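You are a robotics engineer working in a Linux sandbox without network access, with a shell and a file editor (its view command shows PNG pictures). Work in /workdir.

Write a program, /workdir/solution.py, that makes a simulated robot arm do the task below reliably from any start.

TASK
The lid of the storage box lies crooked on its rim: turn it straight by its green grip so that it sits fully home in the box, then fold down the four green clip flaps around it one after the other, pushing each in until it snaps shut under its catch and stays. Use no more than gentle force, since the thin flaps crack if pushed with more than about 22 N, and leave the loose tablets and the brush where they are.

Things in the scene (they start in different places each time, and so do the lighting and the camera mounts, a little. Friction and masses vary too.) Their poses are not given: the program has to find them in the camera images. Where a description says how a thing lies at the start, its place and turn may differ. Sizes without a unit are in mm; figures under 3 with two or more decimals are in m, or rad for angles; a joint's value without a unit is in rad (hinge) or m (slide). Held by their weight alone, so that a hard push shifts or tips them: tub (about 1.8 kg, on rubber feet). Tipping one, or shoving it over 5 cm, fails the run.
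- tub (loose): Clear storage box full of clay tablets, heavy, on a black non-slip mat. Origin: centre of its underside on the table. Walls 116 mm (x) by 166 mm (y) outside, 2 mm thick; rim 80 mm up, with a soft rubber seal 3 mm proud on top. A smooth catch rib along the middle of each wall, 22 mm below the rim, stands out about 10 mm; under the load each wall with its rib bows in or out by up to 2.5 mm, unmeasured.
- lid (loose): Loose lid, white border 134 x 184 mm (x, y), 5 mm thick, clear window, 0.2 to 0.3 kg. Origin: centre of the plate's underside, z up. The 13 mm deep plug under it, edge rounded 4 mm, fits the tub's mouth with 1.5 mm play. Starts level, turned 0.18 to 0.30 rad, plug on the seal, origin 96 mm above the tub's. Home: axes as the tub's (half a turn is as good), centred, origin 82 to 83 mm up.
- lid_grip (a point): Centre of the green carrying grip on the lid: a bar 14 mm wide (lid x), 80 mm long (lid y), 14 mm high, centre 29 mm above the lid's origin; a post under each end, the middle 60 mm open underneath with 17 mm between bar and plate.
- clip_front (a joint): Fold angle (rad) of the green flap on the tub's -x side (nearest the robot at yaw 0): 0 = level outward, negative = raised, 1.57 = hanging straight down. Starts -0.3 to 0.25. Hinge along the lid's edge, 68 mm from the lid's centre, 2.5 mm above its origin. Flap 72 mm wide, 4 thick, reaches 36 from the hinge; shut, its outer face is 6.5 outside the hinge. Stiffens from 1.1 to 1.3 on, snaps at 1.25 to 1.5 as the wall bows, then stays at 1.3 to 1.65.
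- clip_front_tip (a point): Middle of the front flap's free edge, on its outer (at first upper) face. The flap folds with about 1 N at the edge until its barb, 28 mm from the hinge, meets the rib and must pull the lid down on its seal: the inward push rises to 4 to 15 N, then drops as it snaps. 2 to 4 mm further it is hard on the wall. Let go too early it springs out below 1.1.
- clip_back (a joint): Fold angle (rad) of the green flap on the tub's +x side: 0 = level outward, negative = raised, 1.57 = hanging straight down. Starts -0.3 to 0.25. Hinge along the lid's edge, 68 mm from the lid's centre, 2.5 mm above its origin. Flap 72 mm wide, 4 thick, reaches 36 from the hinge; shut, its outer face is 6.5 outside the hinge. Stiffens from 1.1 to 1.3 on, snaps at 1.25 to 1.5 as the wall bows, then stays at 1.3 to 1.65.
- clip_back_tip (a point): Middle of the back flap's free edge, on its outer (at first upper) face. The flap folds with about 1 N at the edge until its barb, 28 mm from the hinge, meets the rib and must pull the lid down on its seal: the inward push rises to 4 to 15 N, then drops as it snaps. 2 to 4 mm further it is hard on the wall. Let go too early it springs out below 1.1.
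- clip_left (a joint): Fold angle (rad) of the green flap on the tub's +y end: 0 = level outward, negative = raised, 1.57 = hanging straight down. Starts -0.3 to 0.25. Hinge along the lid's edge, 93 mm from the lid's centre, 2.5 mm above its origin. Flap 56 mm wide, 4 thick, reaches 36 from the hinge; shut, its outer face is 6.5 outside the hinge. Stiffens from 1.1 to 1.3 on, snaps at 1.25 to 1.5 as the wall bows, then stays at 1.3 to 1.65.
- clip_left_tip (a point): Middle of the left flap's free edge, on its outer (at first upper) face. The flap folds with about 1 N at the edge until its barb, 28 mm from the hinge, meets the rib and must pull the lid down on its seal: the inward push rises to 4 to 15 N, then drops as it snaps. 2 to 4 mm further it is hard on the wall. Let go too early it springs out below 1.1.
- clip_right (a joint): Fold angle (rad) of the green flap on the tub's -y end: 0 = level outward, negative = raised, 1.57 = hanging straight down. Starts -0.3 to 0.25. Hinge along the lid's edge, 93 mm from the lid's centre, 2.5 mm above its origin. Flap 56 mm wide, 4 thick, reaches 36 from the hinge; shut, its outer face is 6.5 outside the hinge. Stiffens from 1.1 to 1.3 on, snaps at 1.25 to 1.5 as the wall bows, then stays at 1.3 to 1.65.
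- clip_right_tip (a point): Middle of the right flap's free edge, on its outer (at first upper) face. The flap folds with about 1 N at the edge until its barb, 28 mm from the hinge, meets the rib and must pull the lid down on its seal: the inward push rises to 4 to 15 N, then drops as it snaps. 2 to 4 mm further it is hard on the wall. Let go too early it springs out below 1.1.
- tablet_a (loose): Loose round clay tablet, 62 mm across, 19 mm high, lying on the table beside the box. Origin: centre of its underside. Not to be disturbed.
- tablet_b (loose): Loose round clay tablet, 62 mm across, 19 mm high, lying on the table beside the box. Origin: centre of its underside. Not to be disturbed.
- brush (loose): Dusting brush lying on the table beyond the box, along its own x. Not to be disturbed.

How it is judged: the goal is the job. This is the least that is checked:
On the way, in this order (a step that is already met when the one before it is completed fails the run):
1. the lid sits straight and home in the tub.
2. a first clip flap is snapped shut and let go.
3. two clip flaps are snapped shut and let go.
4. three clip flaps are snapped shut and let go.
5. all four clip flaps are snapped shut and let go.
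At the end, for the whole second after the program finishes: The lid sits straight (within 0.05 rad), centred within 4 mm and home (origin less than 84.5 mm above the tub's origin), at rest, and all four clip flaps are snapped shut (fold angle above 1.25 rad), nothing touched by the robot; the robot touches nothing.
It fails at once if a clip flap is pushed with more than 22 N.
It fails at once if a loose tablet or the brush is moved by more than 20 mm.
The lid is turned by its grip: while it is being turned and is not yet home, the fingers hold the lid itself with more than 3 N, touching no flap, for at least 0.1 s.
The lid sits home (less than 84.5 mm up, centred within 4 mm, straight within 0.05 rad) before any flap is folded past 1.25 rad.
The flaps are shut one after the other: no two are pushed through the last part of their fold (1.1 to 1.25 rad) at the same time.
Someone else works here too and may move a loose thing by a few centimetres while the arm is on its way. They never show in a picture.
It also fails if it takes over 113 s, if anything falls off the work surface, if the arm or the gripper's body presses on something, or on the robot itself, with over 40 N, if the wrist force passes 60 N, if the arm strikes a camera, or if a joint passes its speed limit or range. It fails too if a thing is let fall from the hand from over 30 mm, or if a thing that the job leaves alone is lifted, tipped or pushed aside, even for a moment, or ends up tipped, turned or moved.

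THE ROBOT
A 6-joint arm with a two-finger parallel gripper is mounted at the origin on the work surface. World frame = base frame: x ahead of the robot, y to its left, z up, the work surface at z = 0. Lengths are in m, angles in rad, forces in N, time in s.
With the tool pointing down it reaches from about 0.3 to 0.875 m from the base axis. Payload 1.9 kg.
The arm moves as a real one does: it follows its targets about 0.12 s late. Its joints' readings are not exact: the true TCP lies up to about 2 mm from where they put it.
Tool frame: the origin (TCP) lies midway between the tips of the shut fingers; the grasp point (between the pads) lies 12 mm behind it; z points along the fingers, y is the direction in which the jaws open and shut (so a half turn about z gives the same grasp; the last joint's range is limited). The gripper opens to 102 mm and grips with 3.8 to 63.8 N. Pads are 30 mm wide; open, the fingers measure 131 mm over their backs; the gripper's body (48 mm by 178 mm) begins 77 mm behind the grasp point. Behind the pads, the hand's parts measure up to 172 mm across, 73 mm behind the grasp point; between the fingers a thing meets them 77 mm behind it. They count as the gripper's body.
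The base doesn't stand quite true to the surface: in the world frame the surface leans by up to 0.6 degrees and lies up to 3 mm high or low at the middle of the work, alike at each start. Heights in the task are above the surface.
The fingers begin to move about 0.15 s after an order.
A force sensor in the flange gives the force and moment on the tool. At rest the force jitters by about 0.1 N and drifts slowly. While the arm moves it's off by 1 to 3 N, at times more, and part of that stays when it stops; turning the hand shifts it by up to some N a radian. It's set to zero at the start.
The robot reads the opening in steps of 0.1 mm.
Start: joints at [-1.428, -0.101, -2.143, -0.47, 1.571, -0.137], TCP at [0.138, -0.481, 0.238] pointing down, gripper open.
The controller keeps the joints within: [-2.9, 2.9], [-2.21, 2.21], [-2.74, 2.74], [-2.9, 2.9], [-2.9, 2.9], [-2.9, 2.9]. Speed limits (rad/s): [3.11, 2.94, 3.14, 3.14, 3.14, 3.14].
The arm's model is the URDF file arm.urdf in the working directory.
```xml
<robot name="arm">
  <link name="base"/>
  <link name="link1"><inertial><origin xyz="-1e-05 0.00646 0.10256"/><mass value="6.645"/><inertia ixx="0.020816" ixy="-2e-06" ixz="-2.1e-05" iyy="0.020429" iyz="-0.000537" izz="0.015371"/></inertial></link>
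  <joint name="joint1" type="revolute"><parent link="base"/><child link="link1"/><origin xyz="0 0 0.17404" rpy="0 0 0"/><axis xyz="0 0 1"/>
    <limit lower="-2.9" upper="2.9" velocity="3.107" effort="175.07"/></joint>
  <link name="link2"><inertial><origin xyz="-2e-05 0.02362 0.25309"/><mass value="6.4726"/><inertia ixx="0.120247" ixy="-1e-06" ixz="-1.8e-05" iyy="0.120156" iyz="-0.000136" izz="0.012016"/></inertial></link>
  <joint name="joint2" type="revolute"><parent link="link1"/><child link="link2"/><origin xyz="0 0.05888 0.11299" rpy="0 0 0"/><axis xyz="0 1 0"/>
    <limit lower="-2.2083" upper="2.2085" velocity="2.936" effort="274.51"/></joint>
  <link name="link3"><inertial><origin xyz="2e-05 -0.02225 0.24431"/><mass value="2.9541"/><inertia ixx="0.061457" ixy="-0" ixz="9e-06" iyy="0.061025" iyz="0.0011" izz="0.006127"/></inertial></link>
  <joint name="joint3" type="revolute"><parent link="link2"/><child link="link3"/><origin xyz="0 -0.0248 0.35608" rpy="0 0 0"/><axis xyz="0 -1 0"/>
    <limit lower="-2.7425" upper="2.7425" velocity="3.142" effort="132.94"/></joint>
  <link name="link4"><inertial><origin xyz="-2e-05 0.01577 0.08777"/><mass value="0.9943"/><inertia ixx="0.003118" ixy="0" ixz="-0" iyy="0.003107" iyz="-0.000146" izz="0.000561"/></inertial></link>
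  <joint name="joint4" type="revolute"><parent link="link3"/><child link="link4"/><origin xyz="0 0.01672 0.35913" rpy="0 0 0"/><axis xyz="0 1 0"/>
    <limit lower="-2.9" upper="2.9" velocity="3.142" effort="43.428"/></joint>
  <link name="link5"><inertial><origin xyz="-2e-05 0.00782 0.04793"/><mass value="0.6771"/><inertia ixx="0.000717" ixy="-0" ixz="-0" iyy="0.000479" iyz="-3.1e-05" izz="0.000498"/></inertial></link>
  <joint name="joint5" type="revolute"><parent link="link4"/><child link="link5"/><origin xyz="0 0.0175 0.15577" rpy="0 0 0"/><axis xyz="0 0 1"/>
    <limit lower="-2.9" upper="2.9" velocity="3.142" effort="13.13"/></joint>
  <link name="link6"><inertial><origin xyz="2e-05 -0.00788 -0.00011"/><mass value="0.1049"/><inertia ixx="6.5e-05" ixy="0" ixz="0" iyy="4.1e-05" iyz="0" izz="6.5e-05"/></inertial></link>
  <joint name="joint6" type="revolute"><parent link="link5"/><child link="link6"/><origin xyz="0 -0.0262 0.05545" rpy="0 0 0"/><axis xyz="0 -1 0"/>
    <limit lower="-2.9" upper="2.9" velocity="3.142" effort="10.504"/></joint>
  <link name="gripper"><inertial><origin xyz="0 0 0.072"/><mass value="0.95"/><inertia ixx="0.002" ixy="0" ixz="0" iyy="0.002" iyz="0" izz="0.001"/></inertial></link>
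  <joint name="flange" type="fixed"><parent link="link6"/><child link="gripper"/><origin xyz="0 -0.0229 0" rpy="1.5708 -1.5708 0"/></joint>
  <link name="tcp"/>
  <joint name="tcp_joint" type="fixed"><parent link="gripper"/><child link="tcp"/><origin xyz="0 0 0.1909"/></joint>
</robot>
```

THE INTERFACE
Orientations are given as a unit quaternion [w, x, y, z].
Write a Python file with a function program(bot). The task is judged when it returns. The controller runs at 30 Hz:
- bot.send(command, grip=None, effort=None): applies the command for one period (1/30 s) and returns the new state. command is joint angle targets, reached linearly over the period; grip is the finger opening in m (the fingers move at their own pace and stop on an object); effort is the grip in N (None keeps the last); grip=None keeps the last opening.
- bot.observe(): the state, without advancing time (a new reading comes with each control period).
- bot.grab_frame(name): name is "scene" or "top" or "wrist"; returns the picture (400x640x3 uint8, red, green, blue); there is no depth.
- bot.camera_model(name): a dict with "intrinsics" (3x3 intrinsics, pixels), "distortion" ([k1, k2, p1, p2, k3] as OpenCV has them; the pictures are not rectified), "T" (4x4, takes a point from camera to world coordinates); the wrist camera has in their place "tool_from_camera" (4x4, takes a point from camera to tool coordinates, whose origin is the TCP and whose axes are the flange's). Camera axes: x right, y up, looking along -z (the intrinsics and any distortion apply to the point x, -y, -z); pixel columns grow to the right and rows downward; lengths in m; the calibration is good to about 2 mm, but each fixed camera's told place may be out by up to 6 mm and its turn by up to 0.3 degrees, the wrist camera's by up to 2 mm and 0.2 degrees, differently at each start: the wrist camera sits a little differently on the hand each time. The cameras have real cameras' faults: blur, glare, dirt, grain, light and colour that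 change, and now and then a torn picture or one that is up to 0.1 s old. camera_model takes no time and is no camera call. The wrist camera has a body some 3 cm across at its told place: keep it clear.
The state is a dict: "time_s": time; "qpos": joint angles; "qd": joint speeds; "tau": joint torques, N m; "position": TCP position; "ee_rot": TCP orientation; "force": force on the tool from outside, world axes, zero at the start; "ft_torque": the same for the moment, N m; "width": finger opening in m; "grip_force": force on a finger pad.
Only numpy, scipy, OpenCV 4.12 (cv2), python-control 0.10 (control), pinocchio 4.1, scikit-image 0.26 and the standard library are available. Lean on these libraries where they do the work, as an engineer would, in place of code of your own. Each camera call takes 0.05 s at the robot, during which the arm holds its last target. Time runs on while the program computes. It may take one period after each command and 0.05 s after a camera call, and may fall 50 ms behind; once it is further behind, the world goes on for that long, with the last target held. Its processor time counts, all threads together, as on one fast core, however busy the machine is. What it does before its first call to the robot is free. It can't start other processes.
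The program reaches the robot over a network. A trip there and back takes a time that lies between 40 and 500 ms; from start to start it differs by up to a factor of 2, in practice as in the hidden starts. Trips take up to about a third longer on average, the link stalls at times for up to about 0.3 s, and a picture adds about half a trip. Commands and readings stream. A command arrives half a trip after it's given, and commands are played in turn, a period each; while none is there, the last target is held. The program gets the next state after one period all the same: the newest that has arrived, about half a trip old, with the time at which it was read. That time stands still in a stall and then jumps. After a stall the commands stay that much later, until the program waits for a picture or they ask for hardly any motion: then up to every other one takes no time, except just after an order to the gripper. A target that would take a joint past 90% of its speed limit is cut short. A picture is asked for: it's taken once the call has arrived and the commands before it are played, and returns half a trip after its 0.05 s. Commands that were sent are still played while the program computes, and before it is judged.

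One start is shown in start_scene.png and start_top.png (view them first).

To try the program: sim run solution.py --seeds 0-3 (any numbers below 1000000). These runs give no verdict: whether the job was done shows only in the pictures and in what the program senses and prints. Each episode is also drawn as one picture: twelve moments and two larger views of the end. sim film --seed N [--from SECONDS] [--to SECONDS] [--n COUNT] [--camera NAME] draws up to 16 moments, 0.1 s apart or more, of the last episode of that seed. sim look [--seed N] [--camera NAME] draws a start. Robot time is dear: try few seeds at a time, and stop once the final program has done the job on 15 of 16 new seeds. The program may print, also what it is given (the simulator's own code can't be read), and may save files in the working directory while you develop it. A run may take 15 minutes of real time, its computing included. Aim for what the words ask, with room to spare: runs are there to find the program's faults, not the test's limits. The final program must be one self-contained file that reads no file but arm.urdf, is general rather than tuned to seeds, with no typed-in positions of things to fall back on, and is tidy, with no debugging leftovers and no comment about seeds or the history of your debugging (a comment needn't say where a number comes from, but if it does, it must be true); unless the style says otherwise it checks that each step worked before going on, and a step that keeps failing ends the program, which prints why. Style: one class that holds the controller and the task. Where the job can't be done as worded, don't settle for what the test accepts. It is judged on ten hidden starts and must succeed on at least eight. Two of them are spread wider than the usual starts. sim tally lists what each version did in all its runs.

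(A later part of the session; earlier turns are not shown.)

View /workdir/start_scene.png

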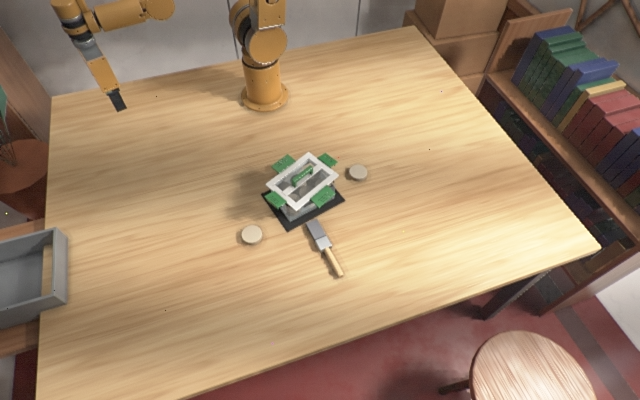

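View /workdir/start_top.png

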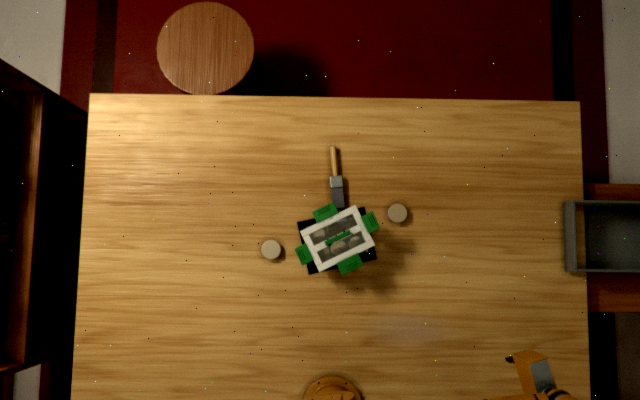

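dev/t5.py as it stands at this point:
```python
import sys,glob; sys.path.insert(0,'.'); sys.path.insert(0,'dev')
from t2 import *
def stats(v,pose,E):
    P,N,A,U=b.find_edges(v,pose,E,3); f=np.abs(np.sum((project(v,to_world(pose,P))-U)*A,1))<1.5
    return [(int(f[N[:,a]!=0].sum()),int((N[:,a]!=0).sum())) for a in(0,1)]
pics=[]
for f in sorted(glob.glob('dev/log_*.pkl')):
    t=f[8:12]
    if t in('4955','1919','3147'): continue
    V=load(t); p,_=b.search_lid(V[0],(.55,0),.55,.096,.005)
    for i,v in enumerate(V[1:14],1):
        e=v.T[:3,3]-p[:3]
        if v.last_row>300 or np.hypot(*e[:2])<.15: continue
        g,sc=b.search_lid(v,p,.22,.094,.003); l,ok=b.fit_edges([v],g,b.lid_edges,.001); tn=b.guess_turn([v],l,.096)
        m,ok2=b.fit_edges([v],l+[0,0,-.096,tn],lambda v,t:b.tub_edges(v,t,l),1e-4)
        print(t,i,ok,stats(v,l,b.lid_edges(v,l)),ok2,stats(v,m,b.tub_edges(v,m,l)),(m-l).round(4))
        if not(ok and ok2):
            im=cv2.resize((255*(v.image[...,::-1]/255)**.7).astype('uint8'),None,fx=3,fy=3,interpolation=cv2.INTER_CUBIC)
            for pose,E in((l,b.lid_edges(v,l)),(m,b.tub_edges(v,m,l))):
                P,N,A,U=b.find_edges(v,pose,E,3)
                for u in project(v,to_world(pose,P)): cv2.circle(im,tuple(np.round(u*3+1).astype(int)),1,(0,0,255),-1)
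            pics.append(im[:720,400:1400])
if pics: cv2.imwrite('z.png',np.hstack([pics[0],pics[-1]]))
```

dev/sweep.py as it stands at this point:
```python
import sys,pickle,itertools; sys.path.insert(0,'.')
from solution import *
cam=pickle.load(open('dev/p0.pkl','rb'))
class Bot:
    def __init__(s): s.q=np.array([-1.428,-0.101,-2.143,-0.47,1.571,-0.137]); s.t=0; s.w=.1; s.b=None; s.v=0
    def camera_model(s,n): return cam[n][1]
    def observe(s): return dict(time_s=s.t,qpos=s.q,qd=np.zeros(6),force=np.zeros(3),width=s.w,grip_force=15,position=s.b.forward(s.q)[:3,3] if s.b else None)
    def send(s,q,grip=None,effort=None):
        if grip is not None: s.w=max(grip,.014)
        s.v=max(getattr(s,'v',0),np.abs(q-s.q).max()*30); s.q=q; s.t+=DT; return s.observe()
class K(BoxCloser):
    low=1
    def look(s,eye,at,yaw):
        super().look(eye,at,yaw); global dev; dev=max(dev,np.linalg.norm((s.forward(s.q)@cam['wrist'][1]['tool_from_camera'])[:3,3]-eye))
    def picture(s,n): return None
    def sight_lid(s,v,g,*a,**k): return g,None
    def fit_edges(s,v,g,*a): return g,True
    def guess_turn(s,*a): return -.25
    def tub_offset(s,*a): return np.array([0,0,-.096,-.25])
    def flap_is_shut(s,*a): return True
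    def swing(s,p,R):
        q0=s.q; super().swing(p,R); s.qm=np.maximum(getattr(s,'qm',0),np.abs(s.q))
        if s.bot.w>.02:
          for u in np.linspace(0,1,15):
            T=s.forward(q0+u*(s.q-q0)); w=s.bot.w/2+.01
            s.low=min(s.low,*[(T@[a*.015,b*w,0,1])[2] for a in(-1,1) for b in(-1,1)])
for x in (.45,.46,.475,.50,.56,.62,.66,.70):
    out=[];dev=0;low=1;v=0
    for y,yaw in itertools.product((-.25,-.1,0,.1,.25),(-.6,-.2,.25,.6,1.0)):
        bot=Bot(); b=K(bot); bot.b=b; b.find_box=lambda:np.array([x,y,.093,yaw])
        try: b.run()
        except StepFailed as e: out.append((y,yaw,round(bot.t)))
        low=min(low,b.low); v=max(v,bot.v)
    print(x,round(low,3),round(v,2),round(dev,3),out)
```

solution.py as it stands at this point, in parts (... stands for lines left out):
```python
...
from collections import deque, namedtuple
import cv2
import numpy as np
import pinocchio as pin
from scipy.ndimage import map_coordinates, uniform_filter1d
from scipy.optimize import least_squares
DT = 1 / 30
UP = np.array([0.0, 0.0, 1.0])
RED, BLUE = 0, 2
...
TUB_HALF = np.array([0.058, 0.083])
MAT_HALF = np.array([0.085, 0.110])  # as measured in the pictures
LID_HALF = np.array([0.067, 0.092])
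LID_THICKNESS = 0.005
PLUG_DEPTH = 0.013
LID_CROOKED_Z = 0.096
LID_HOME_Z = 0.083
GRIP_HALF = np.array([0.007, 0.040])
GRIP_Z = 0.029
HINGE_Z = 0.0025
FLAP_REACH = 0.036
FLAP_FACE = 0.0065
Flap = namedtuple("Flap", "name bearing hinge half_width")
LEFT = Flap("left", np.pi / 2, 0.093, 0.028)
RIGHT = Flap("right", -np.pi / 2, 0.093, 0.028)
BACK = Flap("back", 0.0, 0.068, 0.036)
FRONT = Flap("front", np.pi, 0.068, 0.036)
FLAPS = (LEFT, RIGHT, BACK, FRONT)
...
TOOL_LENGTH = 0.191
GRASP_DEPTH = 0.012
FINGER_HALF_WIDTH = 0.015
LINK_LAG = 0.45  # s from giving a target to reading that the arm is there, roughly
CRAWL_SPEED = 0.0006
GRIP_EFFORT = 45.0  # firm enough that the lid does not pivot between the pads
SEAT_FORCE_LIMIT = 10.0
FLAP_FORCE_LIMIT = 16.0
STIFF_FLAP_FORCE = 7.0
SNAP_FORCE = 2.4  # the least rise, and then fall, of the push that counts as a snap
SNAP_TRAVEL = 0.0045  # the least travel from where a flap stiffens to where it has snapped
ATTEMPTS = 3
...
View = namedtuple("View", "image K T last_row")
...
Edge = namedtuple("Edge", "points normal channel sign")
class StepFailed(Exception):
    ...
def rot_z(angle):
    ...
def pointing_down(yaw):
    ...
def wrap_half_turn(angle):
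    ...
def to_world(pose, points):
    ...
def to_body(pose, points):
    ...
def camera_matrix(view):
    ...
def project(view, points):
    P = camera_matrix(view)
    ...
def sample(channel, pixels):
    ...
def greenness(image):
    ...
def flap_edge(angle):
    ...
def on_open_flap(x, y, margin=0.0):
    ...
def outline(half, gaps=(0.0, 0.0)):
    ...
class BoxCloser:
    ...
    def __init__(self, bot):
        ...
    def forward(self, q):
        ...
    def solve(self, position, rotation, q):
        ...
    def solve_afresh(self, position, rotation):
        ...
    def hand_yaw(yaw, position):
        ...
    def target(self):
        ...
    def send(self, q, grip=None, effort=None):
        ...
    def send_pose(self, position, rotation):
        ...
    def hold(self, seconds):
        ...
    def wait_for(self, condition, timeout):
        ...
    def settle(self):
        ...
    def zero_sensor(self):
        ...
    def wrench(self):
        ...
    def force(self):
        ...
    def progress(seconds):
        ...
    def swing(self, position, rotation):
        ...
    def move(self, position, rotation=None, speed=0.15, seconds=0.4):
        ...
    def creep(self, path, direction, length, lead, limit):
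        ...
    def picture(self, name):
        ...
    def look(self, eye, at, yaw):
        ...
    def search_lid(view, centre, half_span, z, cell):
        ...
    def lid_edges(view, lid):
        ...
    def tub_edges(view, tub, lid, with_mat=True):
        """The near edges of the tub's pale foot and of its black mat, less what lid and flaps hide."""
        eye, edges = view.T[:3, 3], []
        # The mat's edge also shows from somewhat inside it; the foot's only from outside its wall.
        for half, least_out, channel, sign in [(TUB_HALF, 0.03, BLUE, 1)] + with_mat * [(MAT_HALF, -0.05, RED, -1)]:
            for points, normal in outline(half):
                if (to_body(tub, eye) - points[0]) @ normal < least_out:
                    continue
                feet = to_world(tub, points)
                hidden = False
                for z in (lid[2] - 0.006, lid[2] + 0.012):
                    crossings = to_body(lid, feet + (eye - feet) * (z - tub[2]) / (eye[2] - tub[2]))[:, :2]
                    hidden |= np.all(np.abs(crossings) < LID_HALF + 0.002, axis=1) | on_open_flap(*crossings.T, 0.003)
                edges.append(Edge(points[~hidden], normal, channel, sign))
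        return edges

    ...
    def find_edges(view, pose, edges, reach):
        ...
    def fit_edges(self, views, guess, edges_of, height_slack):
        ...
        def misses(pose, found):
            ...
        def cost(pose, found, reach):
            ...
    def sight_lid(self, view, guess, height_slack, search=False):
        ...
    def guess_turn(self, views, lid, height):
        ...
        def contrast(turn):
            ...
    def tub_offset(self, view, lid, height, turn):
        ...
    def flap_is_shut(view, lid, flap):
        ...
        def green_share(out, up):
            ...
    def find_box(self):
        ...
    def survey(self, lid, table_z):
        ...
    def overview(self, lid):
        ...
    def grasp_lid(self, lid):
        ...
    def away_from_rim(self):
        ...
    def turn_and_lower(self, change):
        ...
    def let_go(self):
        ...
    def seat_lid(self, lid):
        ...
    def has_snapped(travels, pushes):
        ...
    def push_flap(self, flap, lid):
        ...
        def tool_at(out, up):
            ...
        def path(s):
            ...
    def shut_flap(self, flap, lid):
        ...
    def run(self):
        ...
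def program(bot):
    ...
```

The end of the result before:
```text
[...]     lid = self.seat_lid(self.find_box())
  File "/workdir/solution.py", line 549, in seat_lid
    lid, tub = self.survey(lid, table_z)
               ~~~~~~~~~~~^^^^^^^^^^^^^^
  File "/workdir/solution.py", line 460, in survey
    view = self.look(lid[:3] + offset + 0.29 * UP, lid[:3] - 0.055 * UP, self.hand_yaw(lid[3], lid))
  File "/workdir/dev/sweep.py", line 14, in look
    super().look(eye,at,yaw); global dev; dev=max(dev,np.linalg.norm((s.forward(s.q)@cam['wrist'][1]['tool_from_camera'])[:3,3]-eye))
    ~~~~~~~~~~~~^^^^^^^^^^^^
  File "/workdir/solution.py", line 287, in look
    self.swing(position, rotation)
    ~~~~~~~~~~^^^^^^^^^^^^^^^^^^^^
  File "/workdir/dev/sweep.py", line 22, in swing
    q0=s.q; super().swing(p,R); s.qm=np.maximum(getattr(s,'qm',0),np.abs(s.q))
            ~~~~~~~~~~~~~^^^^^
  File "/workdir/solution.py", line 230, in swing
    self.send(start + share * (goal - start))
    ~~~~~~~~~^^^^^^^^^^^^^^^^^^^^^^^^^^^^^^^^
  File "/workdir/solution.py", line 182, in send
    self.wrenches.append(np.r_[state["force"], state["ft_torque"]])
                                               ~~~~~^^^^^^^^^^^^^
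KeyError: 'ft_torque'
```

```bash
cd /workdir; sed -i 's/(TUB_HALF, 0.03, BLUE, 1)/(TUB_HALF, 0.0, BLUE, 1)/' solution.py; sed -i 's/force=np.zeros(3),/force=np.zeros(3),ft_torque=np.zeros(3),/' dev/sweep.py; python3 dev/t5.py | awk '/False/ || /^(1905|2373|5394|6443|9165)/' | cut -c1-120; python3 dev/sweep.py; cat solution.py dev/wrap.txt > dev/run.py; sim run dev/run.py --seeds 16-18
```

```text
1905 1 True [(44, 44), (28, 28)] True [(70, 81), (86, 86)] [ 0.0069  0.0041 -0.096  -0.1922]
1905 2 True [(44, 44), (28, 28)] True [(48, 50), (95, 95)] [ 0.0032 -0.0009 -0.096  -0.1802]
2373 1 True [(44, 44), (28, 28)] True [(75, 85), (102, 102)] [ 0.0043  0.0036 -0.096  -0.2056]
2373 2 True [(44, 44), (28, 28)] True [(35, 56), (105, 105)] [ 0.0036  0.0009 -0.096  -0.1947]
2666 1 False [(0, 0), (22, 22)] True [(69, 75), (89, 89)] [-0.0011  0.0067 -0.096  -0.2778]
2666 2 False [(0, 0), (22, 22)] True [(68, 74), (89, 89)] [-0.0011  0.0068 -0.096  -0.2775]
2666 3 False [(0, 0), (22, 22)] True [(69, 75), (89, 89)] [-0.0011  0.0068 -0.096  -0.2778]
2666 4 True [(80, 80), (28, 28)] False [(0, 0), (72, 72)] [ 0.0006  0.0041 -0.096  -0.293 ]
5394 1 True [(44, 44), (28, 28)] True [(57, 64), (112, 115)] [-0.0005 -0.0009 -0.096  -0.2999]
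5394 2 True [(44, 44), (28, 28)] True [(35, 56), (106, 106)] [-0.0005 -0.0029 -0.096  -0.286 ]
6443 1 True [(44, 44), (28, 28)] True [(59, 70), (104, 106)] [-0.0008  0.0027 -0.096  -0.2734]
6443 2 True [(44, 44), (28, 28)] True [(43, 58), (107, 107)] [-0.0006 -0.0007 -0.096  -0.2628]
9165 1 True [(44, 44), (28, 28)] True [(75, 75), (101, 101)] [-0.0025  0.0041 -0.096  -0.2314]
9165 2 True [(44, 44), (28, 28)] True [(54, 67), (107, 107)] [-0.0028  0.0001 -0.096  -0.2177]
0.45 0.147 2.15 0.0 [(-0.25, -0.6, 36), (-0.25, -0.2, 34), (-0.25, 0.25, 33), (-0.25, 0.6, 34), (-0.25, 1.0, 39), (-0.1, -0.6, 35), (-0.1, -0.2, 35), (-0.1, 0.25, 34), (-0.1, 0.6, 34), (-0.1, 1.0, 35), (0, -0.6, 35), (0, -0.2, 35), (0, 0.25, 35), (0, 0.6, 34), (0, 1.0, 33), (0.1, -0.6, 35), (0.1, -0.2, 35), (0.1, 0.25, 35), (0.1, 0.6, 34), (0.1, 1.0, 34), (0.25, -0.6, 34), (0.25, -0.2, 35), (0.25, 0.25, 35), (0.25, 0.6, 35), (0.25, 1.0, 34)]
0.46 0.147 2.15 0.0 [(-0.25, -0.6, 36), (-0.25, -0.2, 33), (-0.25, 0.25, 33), (-0.25, 0.6, 34), (-0.25, 1.0, 39), (-0.1, -0.6, 34), (-0.1, -0.2, 35), (-0.1, 0.25, 34), (-0.1, 0.6, 33), (-0.1, 1.0, 35), (0, -0.6, 35), (0, -0.2, 35), (0, 0.25, 34), (0, 0.6, 34), (0, 1.0, 33), (0.1, -0.6, 35), (0.1, -0.2, 35), (0.1, 0.25, 35), (0.1, 0.6, 34), (0.1, 1.0, 33), (0.25, -0.6, 34), (0.25, -0.2, 35), (0.25, 0.25, 35), (0.25, 0.6, 35), (0.25, 1.0, 34)]
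0.475 0.147 2.15 0.0 [(-0.25, -0.6, 36), (-0.25, -0.2, 33), (-0.25, 0.25, 33), (-0.25, 0.6, 34), (-0.25, 1.0, 40), (-0.1, -0.6, 34), (-0.1, -0.2, 35), (-0.1, 0.25, 34), (-0.1, 0.6, 33), (-0.1, 1.0, 35), (0, -0.6, 35), (0, -0.2, 35), (0, 0.25, 34), (0, 0.6, 34), (0, 1.0, 33), (0.1, -0.6, 34), (0.1, -0.2, 35), (0.1, 0.25, 35), (0.1, 0.6, 34), (0.1, 1.0, 33), (0.25, -0.6, 34), (0.25, -0.2, 35), (0.25, 0.25, 35), (0.25, 0.6, 35), (0.25, 1.0, 34)]
0.5 0.147 2.15 0.046 [(-0.25, -0.6, 36), (-0.25, -0.2, 33), (-0.25, 0.25, 33), (-0.25, 0.6, 34), (-0.25, 1.0, 40), (-0.1, -0.6, 34), (-0.1, -0.2, 36), (-0.1, 0.25, 34), (-0.1, 0.6, 33), (-0.1, 1.0, 35), (0, -0.6, 34), (0, -0.2, 35), (0, 0.25, 34), (0, 0.6, 33), (0, 1.0, 33), (0.1, -0.6, 34), (0.1, -0.2, 34), (0.1, 0.25, 35), (0.1, 0.6, 34), (0.1, 1.0, 33), (0.25, -0.6, 34), (0.25, -0.2, 34), (0.25, 0.25, 35), (0.25, 0.6, 35), (0.25, 1.0, 34)]
0.56 0.147 2.15 0.0 [(-0.25, -0.6, 36), (-0.25, -0.2, 33), (-0.25, 0.25, 33), (-0.25, 0.6, 34), (-0.25, 1.0, 42), (-0.1, -0.6, 33), (-0.1, -0.2, 37), (-0.1, 0.25, 33), (-0.1, 0.6, 33), (-0.1, 1.0, 36), (0, -0.6, 34), (0, -0.2, 35), (0, 0.25, 33), (0, 0.6, 33), (0, 1.0, 33), (0.1, -0.6, 34), (0.1, -0.2, 33), (0.1, 0.25, 35), (0.1, 0.6, 33), (0.1, 1.0, 33), (0.25, -0.6, 34), (0.25, -0.2, 34), (0.25, 0.25, 36), (0.25, 0.6, 35), (0.25, 1.0, 33)]
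0.62 0.147 2.15 0.023 [(-0.25, -0.6, 36), (-0.25, -0.2, 34), (-0.25, 0.25, 32), (-0.25, 0.6, 34), (-0.25, 1.0, 43), (-0.1, -0.6, 33), (-0.1, -0.2, 38), (-0.1, 0.25, 32), (-0.1, 0.6, 33), (-0.1, 1.0, 37), (0, -0.6, 33), (0, -0.2, 35), (0, 0.25, 33), (0, 0.6, 33), (0, 1.0, 34), (0.1, -0.6, 33), (0.1, -0.2, 33), (0.1, 0.25, 36), (0.1, 0.6, 33), (0.1, 1.0, 33), (0.25, -0.6, 34), (0.25, -0.2, 33), (0.25, 0.25, 37), (0.25, 0.6, 34), (0.25, 1.0, 33)]
0.66 0.148 2.15 0.046 [(-0.25, -0.6, 36), (-0.25, -0.2, 36), (-0.25, 0.25, 33), (-0.25, 0.6, 35), (-0.25, 1.0, 43), (-0.1, -0.6, 33), (-0.1, -0.2, 39), (-0.1, 0.25, 32), (-0.1, 0.6, 32), (-0.1, 1.0, 38), (0, -0.6, 33), (0, -0.2, 36), (0, 0.25, 34), (0, 0.6, 32), (0, 1.0, 34), (0.1, -0.6, 33), (0.1, -0.2, 34), (0.1, 0.25, 36), (0.1, 0.6, 33), (0.1, 1.0, 33), (0.25, -0.6, 34), (0.25, -0.2, 33), (0.25, 0.25, 39), (0.25, 0.6, 35), (0.25, 1.0, 33)]
0.7 0.148 2.16 0.092 [(-0.25, -0.6, 37), (-0.25, -0.2, 38), (-0.25, 0.25, 32), (-0.25, 0.6, 35), (-0.25, 1.0, 38), (-0.1, -0.6, 33), (-0.1, -0.2, 41), (-0.1, 0.25, 32), (-0.1, 0.6, 33), (-0.1, 1.0, 40), (0, -0.6, 33), (0, -0.2, 37), (0, 0.25, 34), (0, 0.6, 33), (0, 1.0, 35), (0.1, -0.6, 33), (0.1, -0.2, 34), (0.1, 0.25, 38), (0.1, 0.6, 33), (0.1, 1.0, 33), (0.25, -0.6, 34), (0.25, -0.2, 33), (0.25, 0.25, 43), (0.25, 0.6, 35), (0.25, 1.0, 33)]
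seed 16: ran (57.75 s, 0.38 s of it while the program computed)
  peaks (forces smoothed over 0.04 s; joint_speed as a share of its limit): {'wrist_N': 9.09, 'joint_speed': 0.66}
  printed:
    0.3 top [ 0.53   -0.13    0.096   0.1692]
    3.9 offset [ 0.5322 -0.1324  0.0931  0.1514] [ 0.0006  0.0063 -0.096  -0.2862]
    3.9 offset [ 0.5322 -0.1324  0.0931  0.1514] [ 0.0008  0.0053 -0.096  -0.277 ]
    7.8 nudge [-0.0005 -0.0002  0.      0.0007] [0.0008 0.0057 0.017 ]
    15.0 end lid travel 15.6 peak 8.6 [-2.5 -5.7  5.8]
    18.0 overview [-0.0002  0.0023 -0.001   0.001 ]
    18.0 shut 0000
    24.6 end left travel 16.1 peak 5.5 [-1.   0.5 -0.3]
    27.5 shut 1000
    34.7 end right travel 14.8 peak 8.6 [-0.3  0.4 -0.4]
    37.7 shut 1100
    43.6 end back travel 13.0 peak 7.2 [0.3 0.1 0.1]
    46.6 shut 1110
    53.4 end front travel 18.2 peak 6.0 [ 0.2 -0.1  0.5]
    56.1 shut 1111
    DONE
    log 2666
seed 17: ran (57.89 s, 0.29 s of it while the program computed)
  peaks (forces smoothed over 0.04 s; joint_speed as a share of its limit): {'wrist_N': 9.74, 'joint_speed': 0.67}
  printed:
    0.2 top [ 0.525  -0.045   0.096   0.1692]
    3.7 UNCLEAR lid_edges [ 0.532  -0.053   0.0906  0.1392]
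    3.7 offset [ 0.5321 -0.0558  0.0906  0.137 ] [ 0.0024  0.0007 -0.096  -0.2575]
    3.7 offset [ 0.5321 -0.0558  0.0906  0.137 ] [ 0.0048  0.0032 -0.096  -0.2461]
    7.6 nudge [-0.0004 -0.0002  0.     -0.0053] [-0.0015  0.0029  0.017 ]
    14.5 end lid travel 15.7 peak 3.5 [-1.8 -0.5  2.9]
    17.4 overview [0.0004 0.0013 0.0025 0.0018]
    17.4 shut 0000
    24.2 end left travel 16.3 peak 5.2 [-0.2  0.3 -0.7]
    27.2 shut 1000
    34.9 end right travel 17.4 peak 7.7 [-1.   0.9  1. ]
    37.9 shut 1100
    45.1 end back travel 17.9 peak 7.6 [ 1.2 -0.1 -0.7]
    48.1 shut 1110
    53.6 end front travel 12.5 peak 4.8 [-1.1 -0.3 -0.2]
    56.2 shut 1111
    DONE
    log 8391
seed 18: ran (60.89 s, 0.39 s of it while the program computed)
  peaks (forces smoothed over 0.04 s; joint_speed as a share of its limit): {'wrist_N': 9.76, 'joint_speed': 0.67}
  printed:
    0.2 top [ 0.515   0.085   0.096  -0.0708]
    4.5 offset [ 0.5145  0.0767  0.0933 -0.0952] [-0.0052  0.0025 -0.096  -0.2456]
    4.5 offset [ 0.5145  0.0767  0.0933 -0.0952] [-0.0031  0.0009 -0.096  -0.2502]
    9.1 nudge [ 0.0018  0.0002 -0.     -0.0037] [0.0018 0.0029 0.017 ]
    16.3 end lid travel 15.8 peak 7.0 [-2.8  0.1  6.5]
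    19.2 overview [-0.0006  0.0014 -0.0006  0.0015]
    19.2 shut 0000
    25.5 end left travel 13.3 peak 7.4 [-0.4  0.9 -0.1]
    28.5 shut 1000
    36.4 end right travel 16.8 peak 8.4 [-0.5 -0.6  0.1]
    39.8 shut 1100
    46.5 end back travel 15.6 peak 8.1 [ 0.3  0.8 -1.1]
    49.3 shut 1110
    56.5 end front travel 19.4 peak 6.1 [-1.1 -0.1 -0.4]
    59.1 shut 1111
    DONE
    log 7438
seed 16 drawn, picture: /workdir/pics/film_29_16.png
seed 17 drawn, picture: /workdir/pics/film_29_17.png
seed 18 drawn, picture: /workdir/pics/film_29_18.png
3 run
```

```bash
cd /workdir; sed -i 's/grip_force=15/grip_force=45/' dev/sweep.py; python3 dev/sweep.py; sim run solution.py --seeds 101-108
```

```text
0.45 0.15 2.16 0.0 [(0, 0.25, 49), (0, 0.6, 51), (0.1, -0.6, 28)]
0.46 0.15 2.15 0.0 []
0.475 0.15 2.15 0.0 []
0.5 0.15 2.16 0.046 []
0.56 0.15 2.15 0.0 []
0.62 0.15 2.16 0.023 []
0.66 0.15 2.16 0.046 []
0.7 0.15 2.16 0.092 []
seed 101: ran (57.66 s, 0.39 s of it while the program computed)
  peaks (forces smoothed over 0.04 s; joint_speed as a share of its limit): {'wrist_N': 9.68, 'joint_speed': 0.66}
  printed:
    The lid is home and all four flaps are shut.
seed 102: ran (60.55 s, 0.39 s of it while the program computed)
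  peaks (forces smoothed over 0.04 s; joint_speed as a share of its limit): {'wrist_N': 10.62, 'joint_speed': 0.66}
  printed:
    The lid is home and all four flaps are shut.
seed 103: ran (59.91 s, 0.4 s of it while the program computed)
  peaks (forces smoothed over 0.04 s; joint_speed as a share of its limit): {'wrist_N': 9.24, 'joint_speed': 0.67}
  printed:
    The lid is home and all four flaps are shut.
seed 104: ran (60.79 s, 0.4 s of it while the program computed)
  peaks (forces smoothed over 0.04 s; joint_speed as a share of its limit): {'wrist_N': 10.82, 'joint_speed': 0.67}
  printed:
    The lid is home and all four flaps are shut.
seed 105: ran (59.13 s, 0.41 s of it while the program computed)
  peaks (forces smoothed over 0.04 s; joint_speed as a share of its limit): {'wrist_N': 9.66, 'joint_speed': 0.66}
  printed:
    The lid is home and all four flaps are shut.
seed 106: ran (61.73 s, 0.4 s of it while the program computed)
  peaks (forces smoothed over 0.04 s; joint_speed as a share of its limit): {'wrist_N': 11.46, 'joint_speed': 0.67}
  printed:
    The lid is home and all four flaps are shut.
seed 107: ran (57.78 s, 0.38 s of it while the program computed)
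  peaks (forces smoothed over 0.04 s; joint_speed as a share of its limit): {'wrist_N': 8.25, 'joint_speed': 0.67}
  printed:
    The lid is home and all four flaps are shut.
seed 108: ran (56.46 s, 0.39 s of it while the program computed)
  peaks (forces smoothed over 0.04 s; joint_speed as a share of its limit): {'wrist_N': 11.25, 'joint_speed': 0.66}
  printed:
    The lid is home and all four flaps are shut.
seed 101 drawn, picture: /workdir/pics/film_37_101.png
seed 102 drawn, picture: /workdir/pics/film_37_102.png
seed 103 drawn, picture: /workdir/pics/film_37_103.png
seed 104 drawn, picture: /workdir/pics/film_37_104.png
seed 105 drawn, picture: /workdir/pics/film_37_105.png
seed 106 drawn, picture: /workdir/pics/film_37_106.png
seed 107 drawn, picture: /workdir/pics/film_37_107.png
seed 108 drawn, picture: /workdir/pics/film_37_108.png
8 run
```

```bash
cd /workdir; sim run solution.py --seeds 109-116; python3 -c "
import cv2,numpy as np,glob
R=[]
for s in range(101,117):
  im=cv2.imread(glob.glob(f'pics/film_*_{s}.png')[0]); a=im[675:975,70:570].copy(); cv2.putText(a,str(s),(5,290),0,.7,(255,255,255),2); R.append(a)
cv2.imwrite('z.png',np.vstack([np.hstack(R[i:i+4]) for i in range(0,16,4)]))"; sim film --seed 106 --from 7 --to 28 --n 16
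```

View /workdir/z.png

View /workdir/pics/film_37_106.png

```text
seed 109: ran (63.88 s, 0.41 s of it while the program computed)
  peaks (forces smoothed over 0.04 s; joint_speed as a share of its limit): {'wrist_N': 23.3, 'joint_speed': 0.67}
  printed:
    The lid is home and all four flaps are shut.
seed 110: ran (60.88 s, 0.38 s of it while the program computed)
  peaks (forces smoothed over 0.04 s; joint_speed as a share of its limit): {'wrist_N': 10.4, 'joint_speed': 0.67}
  printed:
    The lid is home and all four flaps are shut.
seed 111: ran (61.51 s, 0.38 s of it while the program computed)
  peaks (forces smoothed over 0.04 s; joint_speed as a share of its limit): {'wrist_N': 11.32, 'joint_speed': 0.67}
  printed:
    The lid is home and all four flaps are shut.
seed 112: ran (62.76 s, 0.39 s of it while the program computed)
  peaks (forces smoothed over 0.04 s; joint_speed as a share of its limit): {'wrist_N': 12.24, 'joint_speed': 0.67}
  printed:
    The lid is home and all four flaps are shut.
seed 113: ran (58.54 s, 0.36 s of it while the program computed)
  peaks (forces smoothed over 0.04 s; joint_speed as a share of its limit): {'wrist_N': 10.91, 'joint_speed': 0.67}
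  printed:
    The lid is home and all four flaps are shut.
seed 114: ran (65.49 s, 0.33 s of it while the program computed)
  peaks (forces smoothed over 0.04 s; joint_speed as a share of its limit): {'wrist_N': 17.68, 'joint_speed': 0.67}
  printed:
    The lid is home and all four flaps are shut.
seed 115: ran (59.08 s, 0.38 s of it while the program computed)
  peaks (forces smoothed over 0.04 s; joint_speed as a share of its limit): {'wrist_N': 7.76, 'joint_speed': 0.67}
  printed:
    The lid is home and all four flaps are shut.
seed 116: ran (58.4 s, 0.4 s of it while the program computed)
  peaks (forces smoothed over 0.04 s; joint_speed as a share of its limit): {'wrist_N': 10.53, 'joint_speed': 0.67}
  printed:
    The lid is home and all four flaps are shut.
seed 109 drawn, picture: /workdir/pics/film_45_109.png
seed 110 drawn, picture: /workdir/pics/film_45_110.png
seed 111 drawn, picture: /workdir/pics/film_45_111.png
seed 112 drawn, picture: /workdir/pics/film_45_112.png
seed 113 drawn, picture: /workdir/pics/film_45_113.png
seed 114 drawn, picture: /workdir/pics/film_45_114.png
seed 115 drawn, picture: /workdir/pics/film_45_115.png
seed 116 drawn, picture: /workdir/pics/film_45_116.png
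8 run
picture: /workdir/pics/part_0_106.png
```

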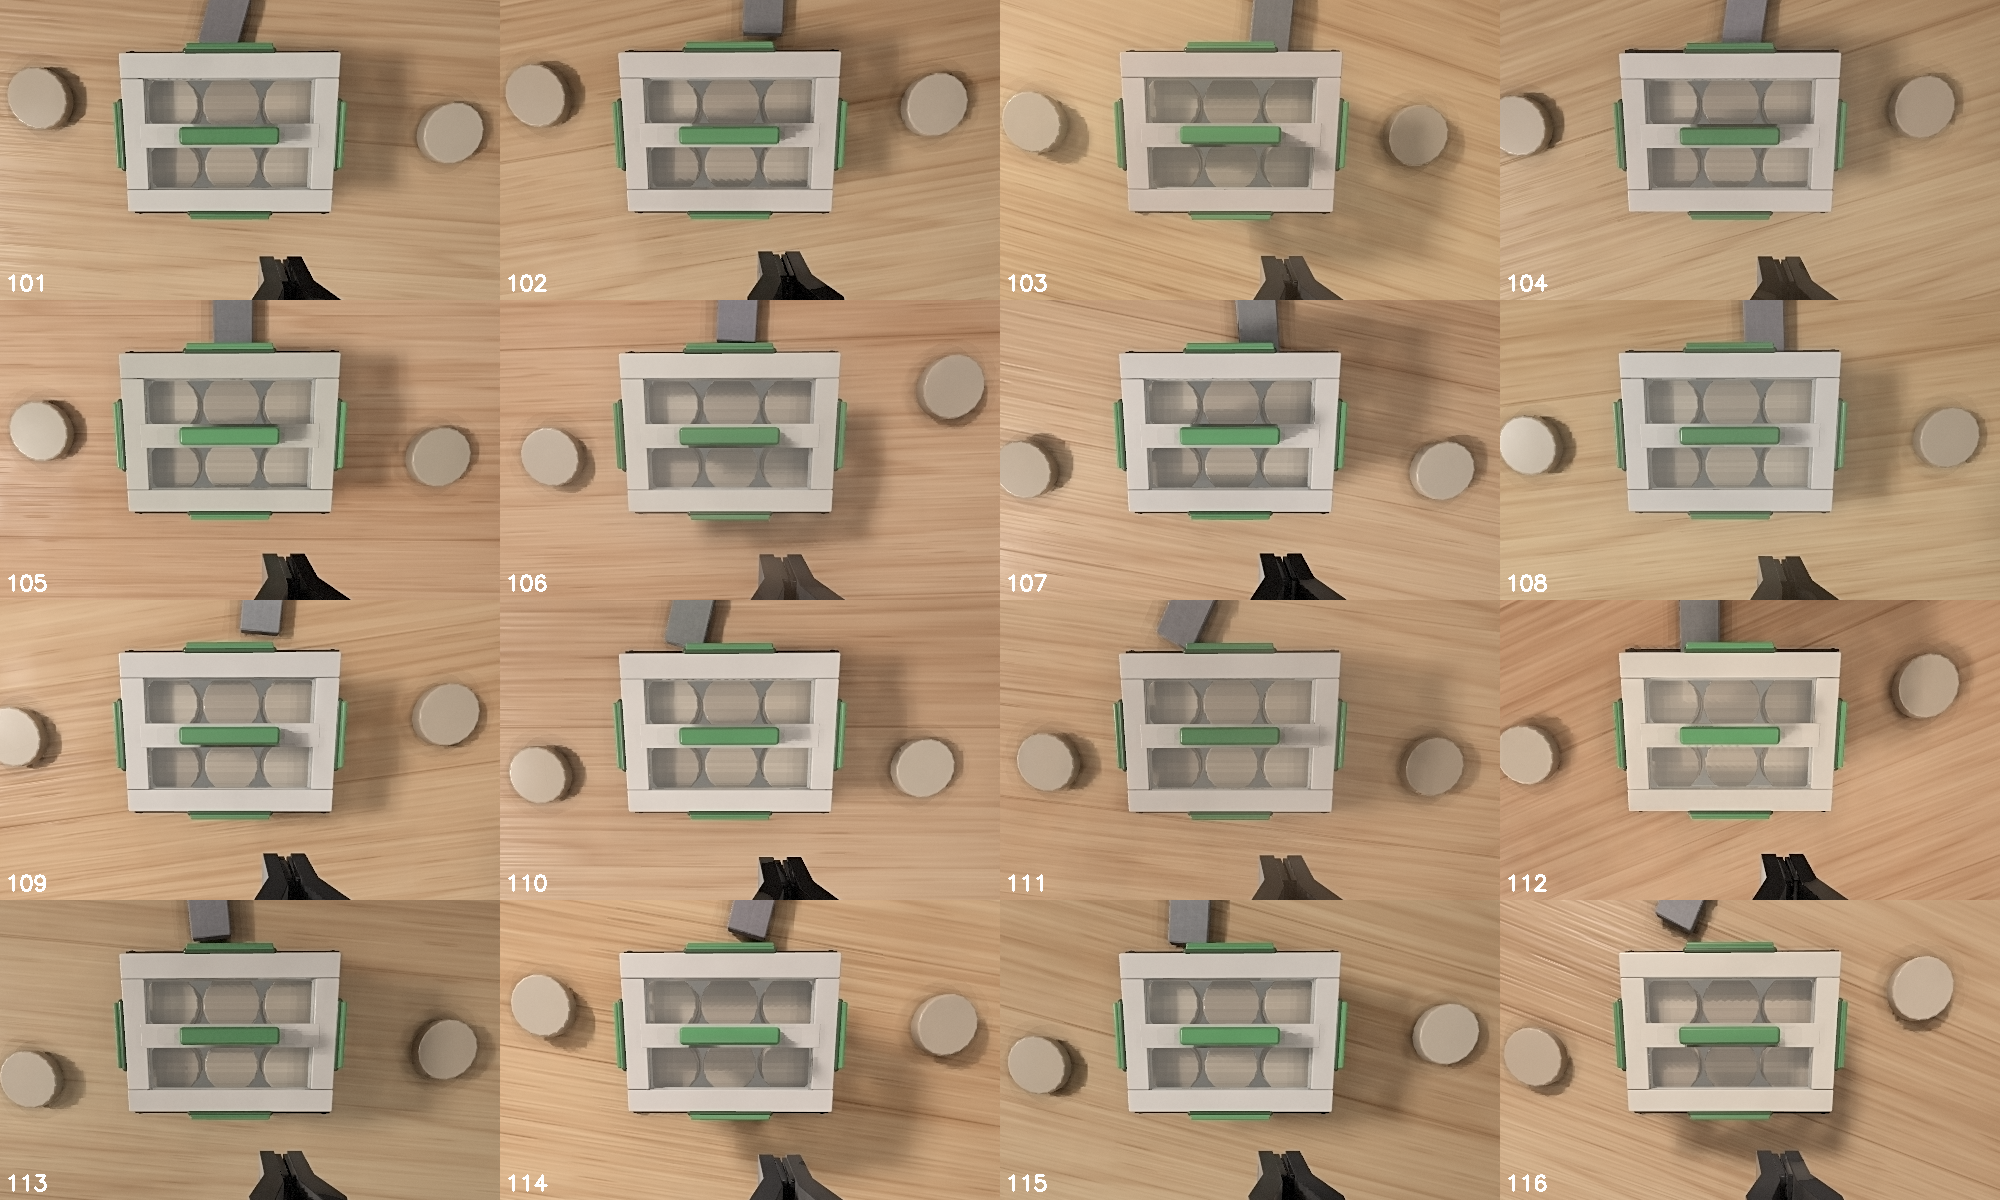

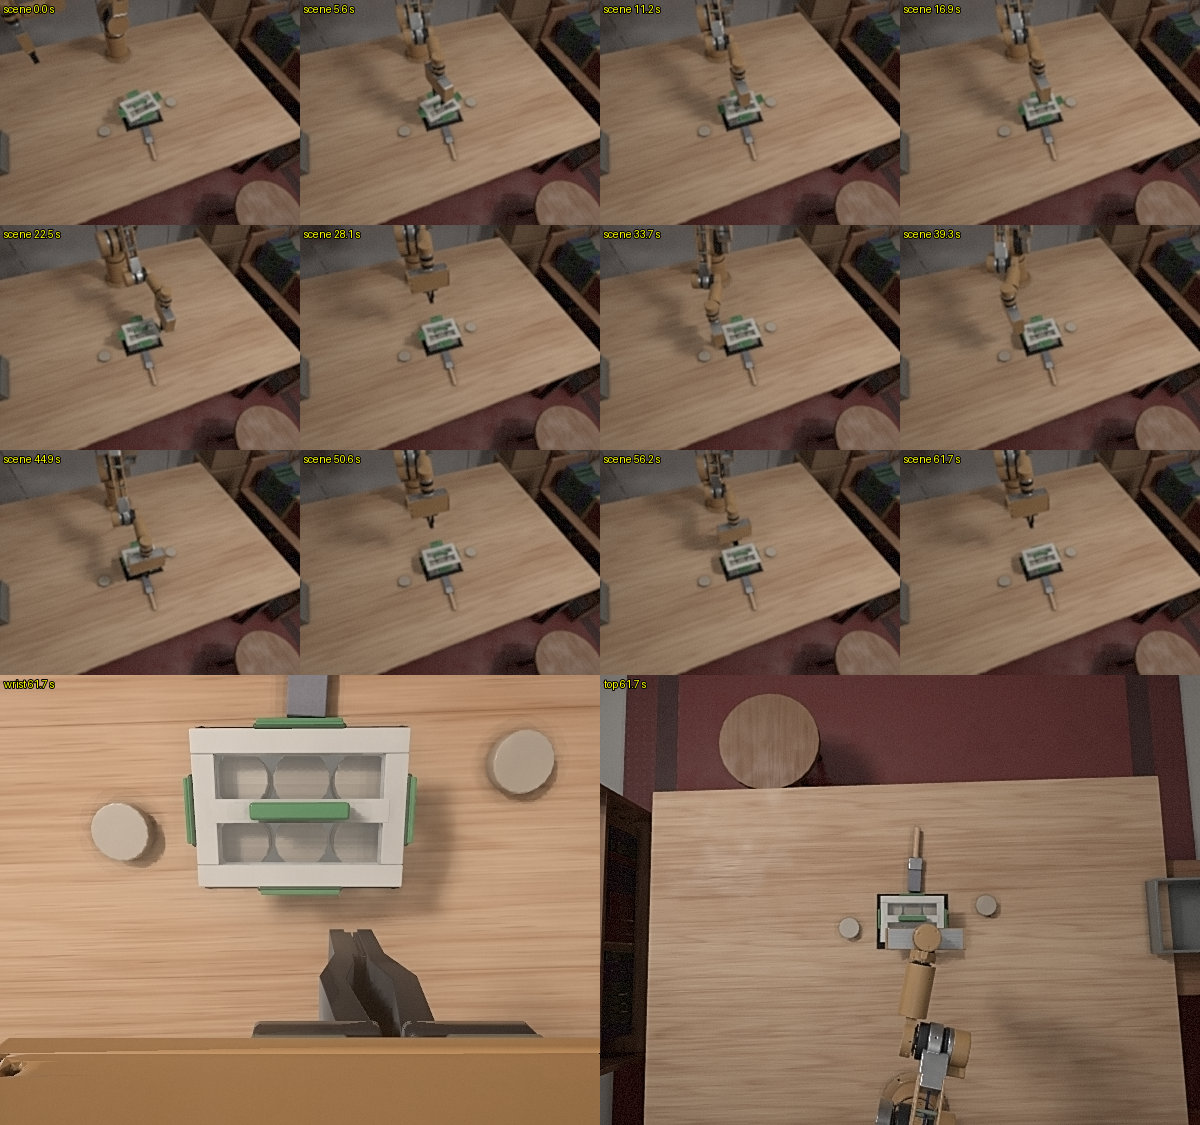

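```bash
cd /workdir; cat solution.py dev/wrap.txt > dev/run.py; sim run dev/run.py --seeds 109,114 | tee dev/o.txt; for t in $(awk '/ log /{print $2}' dev/o.txt); do python3 - $t <<'E'
import sys,pickle,numpy as np
D=pickle.load(open(f'dev/log_{sys.argv[1]}.pkl','rb'));L=D['log'];N=D['notes']
for j,(i,a) in enumerate(N):
  if a[0] in('lower','push'):
    e=N[j+1][0]+25; F=np.linalg.norm(L[i:e,7:10]-L[i,7:10],axis=1); print(a[:2],'max %.1f N at %.1f s'%(F.max(),L[i+F.argmax(),0]))
E
done; sim tally | tail -30
```

```text
seed 109: ran (64.15 s, 0.41 s of it while the program computed)
  peaks (forces smoothed over 0.04 s; joint_speed as a share of its limit): {'wrist_N': 23.3, 'joint_speed': 0.67}
  printed:
    0.3 top [0.585  0.035  0.096  0.1092]
    4.5 offset [0.588  0.0362 0.0916 0.0957] [ 0.0012  0.005  -0.096  -0.2467]
    4.5 offset [0.588  0.0362 0.0916 0.0957] [ 0.0012  0.0043 -0.096  -0.2339]
    8.3 nudge [-0.0023 -0.0001  0.     -0.004 ] [-0.0029  0.0063  0.017 ]
    13.2 end lid travel 8.0 peak 11.6 [-5.9 -4.   9.2]
    19.9 end lid travel 15.7 peak 2.6 [-1.2 -0.4  2.2]
    22.7 overview [-0.0005  0.0002  0.0001  0.0009]
    22.7 shut 0000
    27.7 end left travel 8.7 peak 5.8 [ 0.   0.4 -0.6]
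    30.6 shut 1000
    39.9 end right travel 18.6 peak 8.6 [-0.6  0.7 -0.5]
    43.2 shut 1100
    50.2 end back travel 18.2 peak 5.9 [ 1.9 -1.  -0.9]
    53.0 shut 1110
    59.9 end front travel 17.1 peak 5.7 [ 0.   0.4 -0.6]
    62.5 shut 1111
    DONE
    log 7793
seed 114: ran (63.89 s, 0.39 s of it while the program computed)
  peaks (forces smoothed over 0.04 s; joint_speed as a share of its limit): {'wrist_N': 10.41, 'joint_speed': 0.67}
  printed:
    0.3 top [ 0.61   -0.115   0.096   0.4092]
    3.9 offset [ 0.6135 -0.1134  0.0936  0.3963] [ 0.0003  0.0022 -0.096  -0.2472]
    3.9 offset [ 0.6135 -0.1134  0.0936  0.3963] [-0.0004 -0.0015 -0.096  -0.2356]
    8.2 nudge [-0.0005 -0.0004  0.      0.0002] [-0.0016  0.0044  0.017 ]
    15.3 end lid travel 15.8 peak 7.9 [-0.3 -5.1  6.1]
    18.4 overview [-0.0006  0.0019 -0.0017  0.0002]
    18.4 shut 0000
    27.3 end left travel 20.1 peak 6.2 [-0.6  0.6  0.4]
    30.8 shut 1000
    39.5 end right travel 20.1 peak 7.6 [-0.6 -1.4 -0.4]
    42.6 shut 1100
    49.4 end back travel 14.9 peak 10.2 [1.1 0.5 1.3]
    52.2 shut 1110
    59.4 end front travel 17.4 peak 6.5 [-1.6  0.1 -0.1]
    62.1 shut 1111
    DONE
    log 0527
seed 109 drawn, picture: /workdir/pics/film_47_109.png
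seed 114 drawn, picture: /workdir/pics/film_47_114.png
2 run
('lower',) max 25.8 N at 13.5 s
('lower',) max 2.9 N at 20.1 s
('push', 'left') max 5.9 N at 27.4 s
('push', 'right') max 10.9 N at 39.4 s
('push', 'back') max 6.5 N at 49.9 s
('push', 'front') max 5.0 N at 59.6 s
('lower',) max 8.3 N at 15.6 s
('push', 'left') max 7.0 N at 26.4 s
('push', 'right') max 9.6 N at 39.0 s
('push', 'back') max 10.7 N at 48.9 s
('push', 'front') max 6.7 N at 59.1 s
versions 1-5: 11 runs
version 6, dev/fa.py: 1 runs, on seeds 9; peak wrist force 41 N, highest fall 0 mm, largest shift of a thing to be left alone 0 mm
version 7, dev/fb.py: 1 runs, on seeds 10; peak wrist force 23 N, highest fall 0 mm, largest shift of a thing to be left alone 0 mm
version 8, dev/fa.py: 1 runs, on seeds 9; peak wrist force 32 N, highest fall 0 mm, largest shift of a thing to be left alone 0 mm
version 9, dev/fb.py: 1 runs, on seeds 10; peak wrist force 18 N, highest fall 0 mm, largest shift of a thing to be left alone 0 mm
version 10, dev/fa.py: 1 runs, on seeds 9; peak wrist force 14 N, highest fall 0 mm, largest shift of a thing to be left alone 0 mm
version 11, dev/fa.py: 1 runs, on seeds 11; peak wrist force 17 N, highest fall 0 mm, largest shift of a thing to be left alone 0 mm
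version 12, dev/run.py: 4 runs, on seeds 12-15; peak wrist force 9 N, highest fall 0 mm, largest shift of a thing to be left alone 0 mm
version 13, dev/fa.py: 1 runs, on seeds 11; peak wrist force 17 N, highest fall 0 mm, largest shift of a thing to be left alone 0 mm
version 14, dev/run.py: 3 runs, on seeds 9,12,14; peak wrist force 12 N, highest fall 0 mm, largest shift of a thing to be left alone 0 mm
version 15, dev/fa.py: 1 runs, on seeds 16; peak wrist force 21 N, highest fall 0 mm, largest shift of a thing to be left alone 0 mm
version 16, dev/run.py: 5 runs, on seeds 16-18,109,114; peak wrist force 23 N, highest fall 0 mm, largest shift of a thing to be left alone 0 mm
version 17, solution.py as it stands: 16 runs, on seeds 101-116; peak wrist force 23 N, highest fall 0 mm, largest shift of a thing to be left alone 0 mm
```

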